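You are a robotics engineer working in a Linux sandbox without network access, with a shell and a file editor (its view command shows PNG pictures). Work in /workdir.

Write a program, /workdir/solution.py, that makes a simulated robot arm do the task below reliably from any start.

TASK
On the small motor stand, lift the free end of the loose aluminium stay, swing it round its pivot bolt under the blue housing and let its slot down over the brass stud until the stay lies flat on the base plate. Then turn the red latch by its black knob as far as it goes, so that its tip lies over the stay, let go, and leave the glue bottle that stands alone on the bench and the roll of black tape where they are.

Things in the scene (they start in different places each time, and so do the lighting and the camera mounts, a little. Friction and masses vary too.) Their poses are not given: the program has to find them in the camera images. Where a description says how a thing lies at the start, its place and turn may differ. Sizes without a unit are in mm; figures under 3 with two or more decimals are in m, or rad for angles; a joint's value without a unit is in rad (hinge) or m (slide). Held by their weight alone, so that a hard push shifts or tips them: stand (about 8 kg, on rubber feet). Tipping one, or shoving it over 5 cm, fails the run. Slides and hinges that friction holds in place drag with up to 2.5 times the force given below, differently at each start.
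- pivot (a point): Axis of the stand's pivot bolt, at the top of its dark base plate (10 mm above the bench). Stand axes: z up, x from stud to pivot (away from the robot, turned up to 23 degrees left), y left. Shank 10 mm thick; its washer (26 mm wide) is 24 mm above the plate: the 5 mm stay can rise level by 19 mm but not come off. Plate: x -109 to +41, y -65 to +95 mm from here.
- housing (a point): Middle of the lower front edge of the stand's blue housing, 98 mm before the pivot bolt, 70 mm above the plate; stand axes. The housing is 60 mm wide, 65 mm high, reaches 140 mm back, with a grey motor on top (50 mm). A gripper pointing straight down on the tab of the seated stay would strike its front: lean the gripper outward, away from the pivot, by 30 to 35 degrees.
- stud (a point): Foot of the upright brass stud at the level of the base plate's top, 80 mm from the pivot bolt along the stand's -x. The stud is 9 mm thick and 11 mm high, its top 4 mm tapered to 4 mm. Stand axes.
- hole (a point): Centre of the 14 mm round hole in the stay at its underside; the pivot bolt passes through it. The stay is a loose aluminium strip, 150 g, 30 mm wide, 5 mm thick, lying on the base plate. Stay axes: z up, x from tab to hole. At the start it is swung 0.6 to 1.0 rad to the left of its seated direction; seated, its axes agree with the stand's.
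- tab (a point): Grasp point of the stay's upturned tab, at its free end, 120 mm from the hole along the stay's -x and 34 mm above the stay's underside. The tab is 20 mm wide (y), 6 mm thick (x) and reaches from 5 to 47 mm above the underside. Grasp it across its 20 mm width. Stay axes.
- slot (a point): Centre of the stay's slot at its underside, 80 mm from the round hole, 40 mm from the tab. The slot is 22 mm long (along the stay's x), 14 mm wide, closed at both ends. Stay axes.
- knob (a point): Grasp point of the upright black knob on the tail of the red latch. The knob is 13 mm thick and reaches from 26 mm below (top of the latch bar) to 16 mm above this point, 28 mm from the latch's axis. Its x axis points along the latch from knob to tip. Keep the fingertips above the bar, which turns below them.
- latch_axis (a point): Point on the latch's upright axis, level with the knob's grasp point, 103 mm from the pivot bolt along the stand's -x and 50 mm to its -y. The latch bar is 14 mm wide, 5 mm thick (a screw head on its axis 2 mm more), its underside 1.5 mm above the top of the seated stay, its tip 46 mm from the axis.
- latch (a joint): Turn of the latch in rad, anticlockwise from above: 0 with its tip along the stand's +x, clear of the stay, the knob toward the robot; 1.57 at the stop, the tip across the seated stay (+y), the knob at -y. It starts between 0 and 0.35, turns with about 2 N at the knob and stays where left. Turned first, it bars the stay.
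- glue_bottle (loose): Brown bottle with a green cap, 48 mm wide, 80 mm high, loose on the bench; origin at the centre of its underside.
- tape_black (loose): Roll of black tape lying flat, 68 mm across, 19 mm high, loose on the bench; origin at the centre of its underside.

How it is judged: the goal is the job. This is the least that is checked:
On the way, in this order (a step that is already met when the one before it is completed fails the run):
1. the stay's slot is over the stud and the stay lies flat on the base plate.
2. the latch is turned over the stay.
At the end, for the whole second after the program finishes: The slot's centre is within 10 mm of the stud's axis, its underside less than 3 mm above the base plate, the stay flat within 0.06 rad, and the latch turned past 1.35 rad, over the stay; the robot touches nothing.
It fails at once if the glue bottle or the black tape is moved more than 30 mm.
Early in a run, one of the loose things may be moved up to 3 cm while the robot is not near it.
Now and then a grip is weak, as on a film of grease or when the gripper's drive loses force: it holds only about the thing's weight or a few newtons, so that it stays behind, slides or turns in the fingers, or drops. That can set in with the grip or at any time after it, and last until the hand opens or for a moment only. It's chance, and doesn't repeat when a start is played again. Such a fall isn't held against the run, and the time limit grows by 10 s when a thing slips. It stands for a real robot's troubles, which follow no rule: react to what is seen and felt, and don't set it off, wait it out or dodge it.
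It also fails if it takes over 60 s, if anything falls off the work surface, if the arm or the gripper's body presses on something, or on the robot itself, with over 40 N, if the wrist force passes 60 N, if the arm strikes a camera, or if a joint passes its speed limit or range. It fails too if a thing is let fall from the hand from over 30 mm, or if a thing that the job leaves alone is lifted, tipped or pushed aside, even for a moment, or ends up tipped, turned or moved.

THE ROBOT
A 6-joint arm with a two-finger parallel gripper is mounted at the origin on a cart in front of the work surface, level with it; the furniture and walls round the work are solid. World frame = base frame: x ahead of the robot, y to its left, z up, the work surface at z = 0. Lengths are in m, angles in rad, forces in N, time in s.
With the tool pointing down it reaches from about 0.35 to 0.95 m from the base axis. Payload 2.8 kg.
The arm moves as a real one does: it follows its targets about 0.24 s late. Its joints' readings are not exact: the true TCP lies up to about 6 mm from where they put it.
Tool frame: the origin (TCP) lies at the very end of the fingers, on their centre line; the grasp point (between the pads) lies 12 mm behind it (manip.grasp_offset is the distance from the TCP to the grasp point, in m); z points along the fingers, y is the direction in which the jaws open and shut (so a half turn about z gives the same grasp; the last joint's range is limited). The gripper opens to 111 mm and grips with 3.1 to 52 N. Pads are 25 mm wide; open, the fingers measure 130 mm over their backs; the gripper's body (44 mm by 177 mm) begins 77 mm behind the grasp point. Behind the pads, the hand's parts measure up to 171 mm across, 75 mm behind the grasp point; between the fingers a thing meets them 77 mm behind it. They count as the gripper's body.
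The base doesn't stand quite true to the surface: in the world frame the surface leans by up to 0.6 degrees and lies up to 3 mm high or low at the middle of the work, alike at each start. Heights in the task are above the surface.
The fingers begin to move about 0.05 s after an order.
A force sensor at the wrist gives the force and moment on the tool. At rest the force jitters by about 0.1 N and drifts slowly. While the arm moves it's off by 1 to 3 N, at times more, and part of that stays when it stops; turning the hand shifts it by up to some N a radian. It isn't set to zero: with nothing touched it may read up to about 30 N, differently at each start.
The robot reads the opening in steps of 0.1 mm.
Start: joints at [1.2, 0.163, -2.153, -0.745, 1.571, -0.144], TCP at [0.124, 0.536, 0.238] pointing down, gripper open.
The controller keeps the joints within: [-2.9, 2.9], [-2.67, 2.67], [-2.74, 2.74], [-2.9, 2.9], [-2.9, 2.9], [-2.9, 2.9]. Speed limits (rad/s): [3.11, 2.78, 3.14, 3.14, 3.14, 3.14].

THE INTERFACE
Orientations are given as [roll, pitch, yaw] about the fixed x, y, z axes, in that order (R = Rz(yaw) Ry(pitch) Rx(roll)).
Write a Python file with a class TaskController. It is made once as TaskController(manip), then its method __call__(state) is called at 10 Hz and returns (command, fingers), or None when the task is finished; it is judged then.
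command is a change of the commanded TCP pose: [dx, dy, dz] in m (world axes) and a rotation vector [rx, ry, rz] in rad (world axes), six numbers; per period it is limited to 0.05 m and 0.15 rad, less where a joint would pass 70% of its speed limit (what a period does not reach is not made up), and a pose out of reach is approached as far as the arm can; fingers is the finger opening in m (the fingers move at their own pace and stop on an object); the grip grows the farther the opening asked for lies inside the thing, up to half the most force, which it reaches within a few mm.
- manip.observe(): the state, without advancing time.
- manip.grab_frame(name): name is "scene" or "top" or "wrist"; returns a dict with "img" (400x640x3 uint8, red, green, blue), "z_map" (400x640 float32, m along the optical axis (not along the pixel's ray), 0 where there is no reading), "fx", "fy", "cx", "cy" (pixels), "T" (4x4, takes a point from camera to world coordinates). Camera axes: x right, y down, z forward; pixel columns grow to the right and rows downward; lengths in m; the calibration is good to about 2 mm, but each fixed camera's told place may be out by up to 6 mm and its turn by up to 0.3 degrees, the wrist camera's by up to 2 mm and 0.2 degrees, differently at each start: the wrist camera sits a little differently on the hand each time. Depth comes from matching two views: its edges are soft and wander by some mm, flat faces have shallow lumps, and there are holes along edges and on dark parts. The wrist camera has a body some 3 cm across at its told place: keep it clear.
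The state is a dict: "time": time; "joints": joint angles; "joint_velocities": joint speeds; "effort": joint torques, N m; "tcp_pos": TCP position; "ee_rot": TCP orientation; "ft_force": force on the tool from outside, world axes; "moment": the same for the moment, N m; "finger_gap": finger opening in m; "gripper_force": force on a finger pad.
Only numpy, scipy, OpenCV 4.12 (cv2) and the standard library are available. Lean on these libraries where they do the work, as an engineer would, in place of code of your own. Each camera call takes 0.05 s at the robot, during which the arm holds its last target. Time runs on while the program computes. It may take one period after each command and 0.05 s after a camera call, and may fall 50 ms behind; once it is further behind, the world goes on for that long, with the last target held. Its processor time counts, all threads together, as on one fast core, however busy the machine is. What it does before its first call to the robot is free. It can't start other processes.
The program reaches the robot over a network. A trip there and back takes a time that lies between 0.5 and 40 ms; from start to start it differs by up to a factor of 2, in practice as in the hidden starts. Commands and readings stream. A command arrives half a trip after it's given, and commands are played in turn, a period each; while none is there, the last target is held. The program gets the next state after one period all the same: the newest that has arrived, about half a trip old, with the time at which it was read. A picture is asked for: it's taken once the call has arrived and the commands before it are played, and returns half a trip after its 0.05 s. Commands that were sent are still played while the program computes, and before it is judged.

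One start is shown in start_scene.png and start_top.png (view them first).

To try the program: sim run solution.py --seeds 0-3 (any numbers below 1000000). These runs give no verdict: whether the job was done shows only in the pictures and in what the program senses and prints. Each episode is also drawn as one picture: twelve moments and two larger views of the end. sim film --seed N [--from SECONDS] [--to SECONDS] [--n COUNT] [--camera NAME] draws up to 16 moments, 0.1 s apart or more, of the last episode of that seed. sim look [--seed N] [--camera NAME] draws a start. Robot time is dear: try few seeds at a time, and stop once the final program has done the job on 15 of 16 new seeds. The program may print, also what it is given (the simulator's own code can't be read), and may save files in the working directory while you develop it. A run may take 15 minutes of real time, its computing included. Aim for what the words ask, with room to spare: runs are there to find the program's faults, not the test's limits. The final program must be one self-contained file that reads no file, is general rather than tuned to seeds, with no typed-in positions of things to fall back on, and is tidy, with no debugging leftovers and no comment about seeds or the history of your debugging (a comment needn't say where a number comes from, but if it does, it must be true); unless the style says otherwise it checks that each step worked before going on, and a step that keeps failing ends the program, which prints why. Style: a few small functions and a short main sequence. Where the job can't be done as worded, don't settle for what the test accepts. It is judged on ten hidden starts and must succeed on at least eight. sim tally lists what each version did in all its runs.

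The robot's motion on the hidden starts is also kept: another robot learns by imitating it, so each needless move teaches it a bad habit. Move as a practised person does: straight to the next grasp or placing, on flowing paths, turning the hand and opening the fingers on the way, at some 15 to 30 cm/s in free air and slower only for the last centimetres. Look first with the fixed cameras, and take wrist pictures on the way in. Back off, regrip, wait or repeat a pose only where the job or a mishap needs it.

View /workdir/start_scene.png

View /workdir/start_top.png

```bash
cd /workdir; ls -la; sim --help; sim run --help; sim look --help; sim film --help; python3 -c "import numpy, scipy, cv2; print(numpy.__version__, scipy.__version__)"; nproc
```

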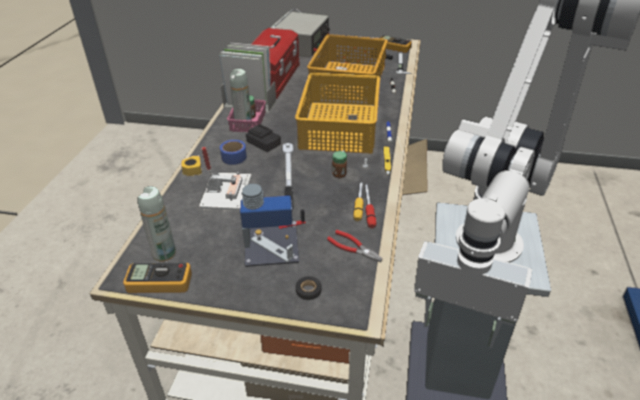

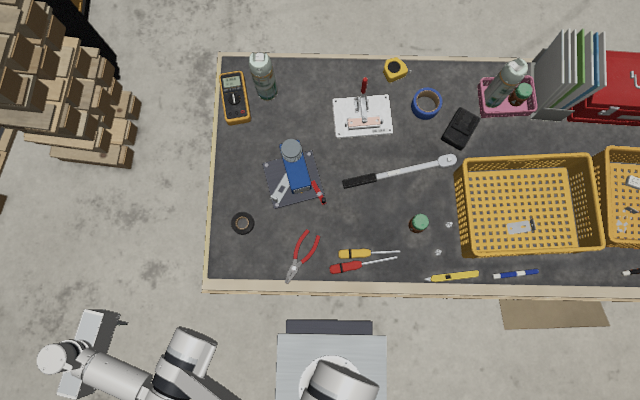

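```text
total 692
drwxr-xr-x  3 agent agent   4096 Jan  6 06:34 .
drwxr-xr-x 23 root  root    4096 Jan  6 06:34 ..
drwxr-xr-x  2 agent agent   4096 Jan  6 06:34 pics
-rw-r--r--  1 agent agent 334890 Jan  1  1970 start_scene.png
-rw-r--r--  1 agent agent 357466 Jan  1  1970 start_top.png
usage: sim [-h] {run,look,film,tally} ...

positional arguments:
  {run,look,film,tally}

options:
  -h, --help            show this help message and exit
usage: sim run [-h] [--seeds SEEDS] [--film] program

positional arguments:
  program

options:
  -h, --help     show this help message and exit
  --seeds SEEDS
  --film
usage: sim look [-h] [--seed SEED] [--camera CAMERA]

options:
  -h, --help       show this help message and exit
  --seed SEED
  --camera CAMERA
usage: sim film [-h] [--seed SEED] [--from START] [--to STOP] [--n N]
                [--camera CAMERA]

options:
  -h, --help       show this help message and exit
  --seed SEED
  --from START
  --to STOP
  --n N
  --camera CAMERA
2.3.5 1.16.1
4
```

```bash
cd /workdir; mkdir -p d; cat > probe.py <<'E'
import numpy as np, pickle, time
class TaskController:
    def __init__(s, m):
        s.m=m
        print([a for a in dir(m) if not a.startswith('_')], m.grasp_offset)
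    def __call__(s, st):
        print(st)
        fr={n:s.m.grab_frame(n) for n in ('scene','top','wrist')}
        import os
        k=len([f for f in os.listdir('/workdir/d') if f.startswith('start')])
        pickle.dump((st,fr),open('/workdir/d/start%d.pkl'%k,'wb'))
        for n,f in fr.items(): print(n,f['fx'],f['cx'],f['cy'],np.round(f['T'],4))
        return None
E
sim run probe.py --seeds 0-3; ls d pics; sim tally
```

```text
seed 0: ran (1.52 s)
  peaks (forces smoothed over 0.04 s; joint_speed as a share of its limit): {'wrist_N': 0.02, 'joint_speed': 0.0}
  printed:
    ['MotionError', 'grab_frame', 'grasp_offset', 'observe'] 0.0115
    {'time': 0.0, 'joints': array([ 1.19959319,  0.16307842, -2.15382293, -0.74449169,  1.57079655,
           -0.14440831]), 'joint_velocities': array([ 4.09662968e-04, -3.66665570e-04, -4.10854398e-04, -1.32792288e-03,
           -8.51803751e-04,  5.90621534e-05]), 'effort': array([ 1.74229416e-01, -3.00505938e+01,  1.65997617e+01, -4.40370577e+00,
            4.15714894e-04,  1.64284610e-02]), 'tcp_pos': array([0.12351433, 0.53549012, 0.23784051]), 'ee_rot': array([-3.14136026e+00,  1.59650246e-03,  1.34400168e+00]), 'ft_force': array([  5.3688061 ,  10.12118264, -16.94037131]), 'moment': array([ 0.27295234, -0.33078139, -0.11005973]), 'gripper_force': 0.0, 'finger_gap': 0.111}
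    scene 527.5102811300661 313.6580449536147 199.65606018770055 [[-0.9795 -0.1063  0.1713  0.2344]
     [-0.2004  0.6059 -0.7699  1.187 ]
     [-0.022  -0.7884 -0.6148  1.009 ]
     [ 0.      0.      0.      1.    ]]
    top 498.6573580188618 324.2487002190983 199.7203561724626 [[-0.004  -0.9788  0.2047  0.2336]
     [-1.      0.0021 -0.0098  0.0586]
     [ 0.0091 -0.2047 -0.9788  1.5003]
     [ 0.      0.      0.      1.    ]]
    wrist 442.313857482994 310.8289859065063 194.85486721578522 [[ 0.9741 -0.2165 -0.0644  0.1605]
     [-0.2259 -0.935  -0.2735  0.6081]
     [-0.001   0.281  -0.9597  0.4009]
     [ 0.      0.      0.      1.    ]]
seed 1: ran (1.5 s)
  peaks (forces smoothed over 0.04 s; joint_speed as a share of its limit): {'wrist_N': 0.02, 'joint_speed': 0.0}
  printed:
    ['MotionError', 'grab_frame', 'grasp_offset', 'observe'] 0.0115
    {'time': 0.0, 'joints': array([ 1.19959713,  0.16308203, -2.15382842, -0.74449561,  1.57079767,
           -0.14439789]), 'joint_velocities': array([-8.06766640e-05, -2.10103269e-05, -3.06273407e-04, -1.06232461e-03,
            5.12658388e-04,  6.77758165e-04]), 'effort': array([  0.18315726, -30.10458039,  16.62013809,  -4.39759172,
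             0.04591001,   0.03829923]), 'tcp_pos': array([0.1235113 , 0.53548894, 0.23783679]), 'ee_rot': array([-3.14135843e+00,  1.60147325e-03,  1.34399520e+00]), 'ft_force': array([ 1.45260243, -9.78974955, -4.37210629]), 'moment': array([-0.10529972,  0.03423265, -0.09616537]), 'gripper_force': 0.0, 'finger_gap': 0.111}
    scene 527.5102811300661 313.6580449536147 199.65606018770055 [[-0.9707 -0.1436  0.1928  0.2505]
     [-0.2403  0.6025 -0.7611  1.2054]
     [-0.0069 -0.7851 -0.6194  1.0116]
     [ 0.      0.      0.      1.    ]]
    top 498.6573580188618 324.2487002190983 199.7203561724626 [[-0.0191 -0.9829  0.1829  0.2334]
     [-0.9998  0.0168 -0.0137  0.0479]
     [ 0.0104 -0.1831 -0.983   1.4959]
     [ 0.      0.      0.      1.    ]]
    wrist 442.313857482994 310.8289859065063 194.85486721578522 [[ 0.9741 -0.2165 -0.0644  0.1605]
     [-0.2259 -0.935  -0.2735  0.6081]
     [-0.001   0.281  -0.9597  0.4009]
     [ 0.      0.      0.      1.    ]]
seed 2: ran (1.54 s)
  peaks (forces smoothed over 0.04 s; joint_speed as a share of its limit): {'wrist_N': 0.02, 'joint_speed': 0.0}
  printed:
    ['MotionError', 'grab_frame', 'grasp_offset', 'observe'] 0.0115
    {'time': 0.0, 'joints': array([ 1.19960243,  0.16308216, -2.15382589, -0.74449206,  1.57079338,
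           -0.14439473]), 'joint_velocities': array([-0.0001691 , -0.00046372,  0.00075014, -0.00077698,  0.00016908,
           -0.00046232]), 'effort': array([ 1.74377315e-01, -3.01408708e+01,  1.65981528e+01, -4.40452650e+00,
            4.15140647e-03, -2.96955993e-02]), 'tcp_pos': array([0.12350951, 0.53548957, 0.23783714]), 'ee_rot': array([-3.14136251e+00,  1.60323359e-03,  1.34399734e+00]), 'ft_force': array([ -0.40317893,  -3.61463373, -14.57527425]), 'moment': array([ 0.09703645,  0.21108615, -0.05357216]), 'gripper_force': 0.0, 'finger_gap': 0.111}
    scene 527.5102811300661 313.6580449536147 199.65606018770055 [[-9.7200e-01 -1.4520e-01  1.8480e-01  2.2970e-01]
     [-2.3500e-01  6.0290e-01 -7.6240e-01  1.1868e+00]
     [-7.0000e-04 -7.8450e-01 -6.2010e-01  1.0175e+00]
     [ 0.0000e+00  0.0000e+00  0.0000e+00  1.0000e+00]]
    top 498.6573580188618 324.2487002190983 199.7203561724626 [[-2.8900e-02 -9.7930e-01  2.0050e-01  2.1950e-01]
     [-9.9960e-01  2.8400e-02 -5.4000e-03  4.0600e-02]
     [-4.0000e-04 -2.0060e-01 -9.7970e-01  1.5248e+00]
     [ 0.0000e+00  0.0000e+00  0.0000e+00  1.0000e+00]]
    wrist 442.313857482994 310.8289859065063 194.85486721578522 [[ 0.9741 -0.2165 -0.0644  0.1605]
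     [-0.2259 -0.935  -0.2735  0.6081]
     [-0.001   0.281  -0.9597  0.4009]
     [ 0.      0.      0.      1.    ]]
seed 3: ran (1.53 s)
  peaks (forces smoothed over 0.04 s; joint_speed as a share of its limit): {'wrist_N': 0.02, 'joint_speed': 0.0}
  printed:
    ['MotionError', 'grab_frame', 'grasp_offset', 'observe'] 0.0115
    {'time': 0.0, 'joints': array([ 1.19959861,  0.16308145, -2.15382982, -0.74449251,  1.57080297,
           -0.14439996]), 'joint_velocities': array([-0.00028587,  0.00020828,  0.00037683, -0.00063583, -0.00040064,
           -0.00029581]), 'effort': array([ 1.39919482e-01, -3.02018422e+01,  1.65888777e+01, -4.35833793e+00,
            2.35790395e-02, -5.94352641e-03]), 'tcp_pos': array([0.12350887, 0.53548832, 0.23783575]), 'ee_rot': array([-3.14135261e+00,  1.60460180e-03,  1.34399876e+00]), 'ft_force': array([4.82010149, 0.08332805, 0.6507504 ]), 'moment': array([-0.00203145, -0.06294764, -0.02938029]), 'gripper_force': 0.0, 'finger_gap': 0.111}
    scene 527.5102811300661 313.6580449536147 199.65606018770055 [[-0.9698 -0.1604  0.1839  0.2392]
     [-0.2436  0.5951 -0.7658  1.1985]
     [ 0.0134 -0.7875 -0.6162  1.0218]
     [ 0.      0.      0.      1.    ]]
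    top 498.6573580188618 324.2487002190983 199.7203561724626 [[-0.0123 -0.9819  0.1891  0.2348]
     [-0.9999  0.0114 -0.0058  0.0401]
     [ 0.0036 -0.1892 -0.9819  1.5198]
     [ 0.      0.      0.      1.    ]]
    wrist 442.313857482994 310.8289859065063 194.85486721578522 [[ 0.9741 -0.2165 -0.0644  0.1605]
     [-0.2259 -0.935  -0.2735  0.6081]
     [-0.001   0.281  -0.9597  0.4009]
     [ 0.      0.      0.      1.    ]]
4 run
d:
start0.pkl
start1.pkl
start2.pkl
start3.pkl

pics:
version 1, probe.py: 4 runs, on seeds 0-3; peak wrist force 0 N, highest fall 0 mm, largest shift of a thing to be left alone 0 mm
The program as it stands hasn't run.
```

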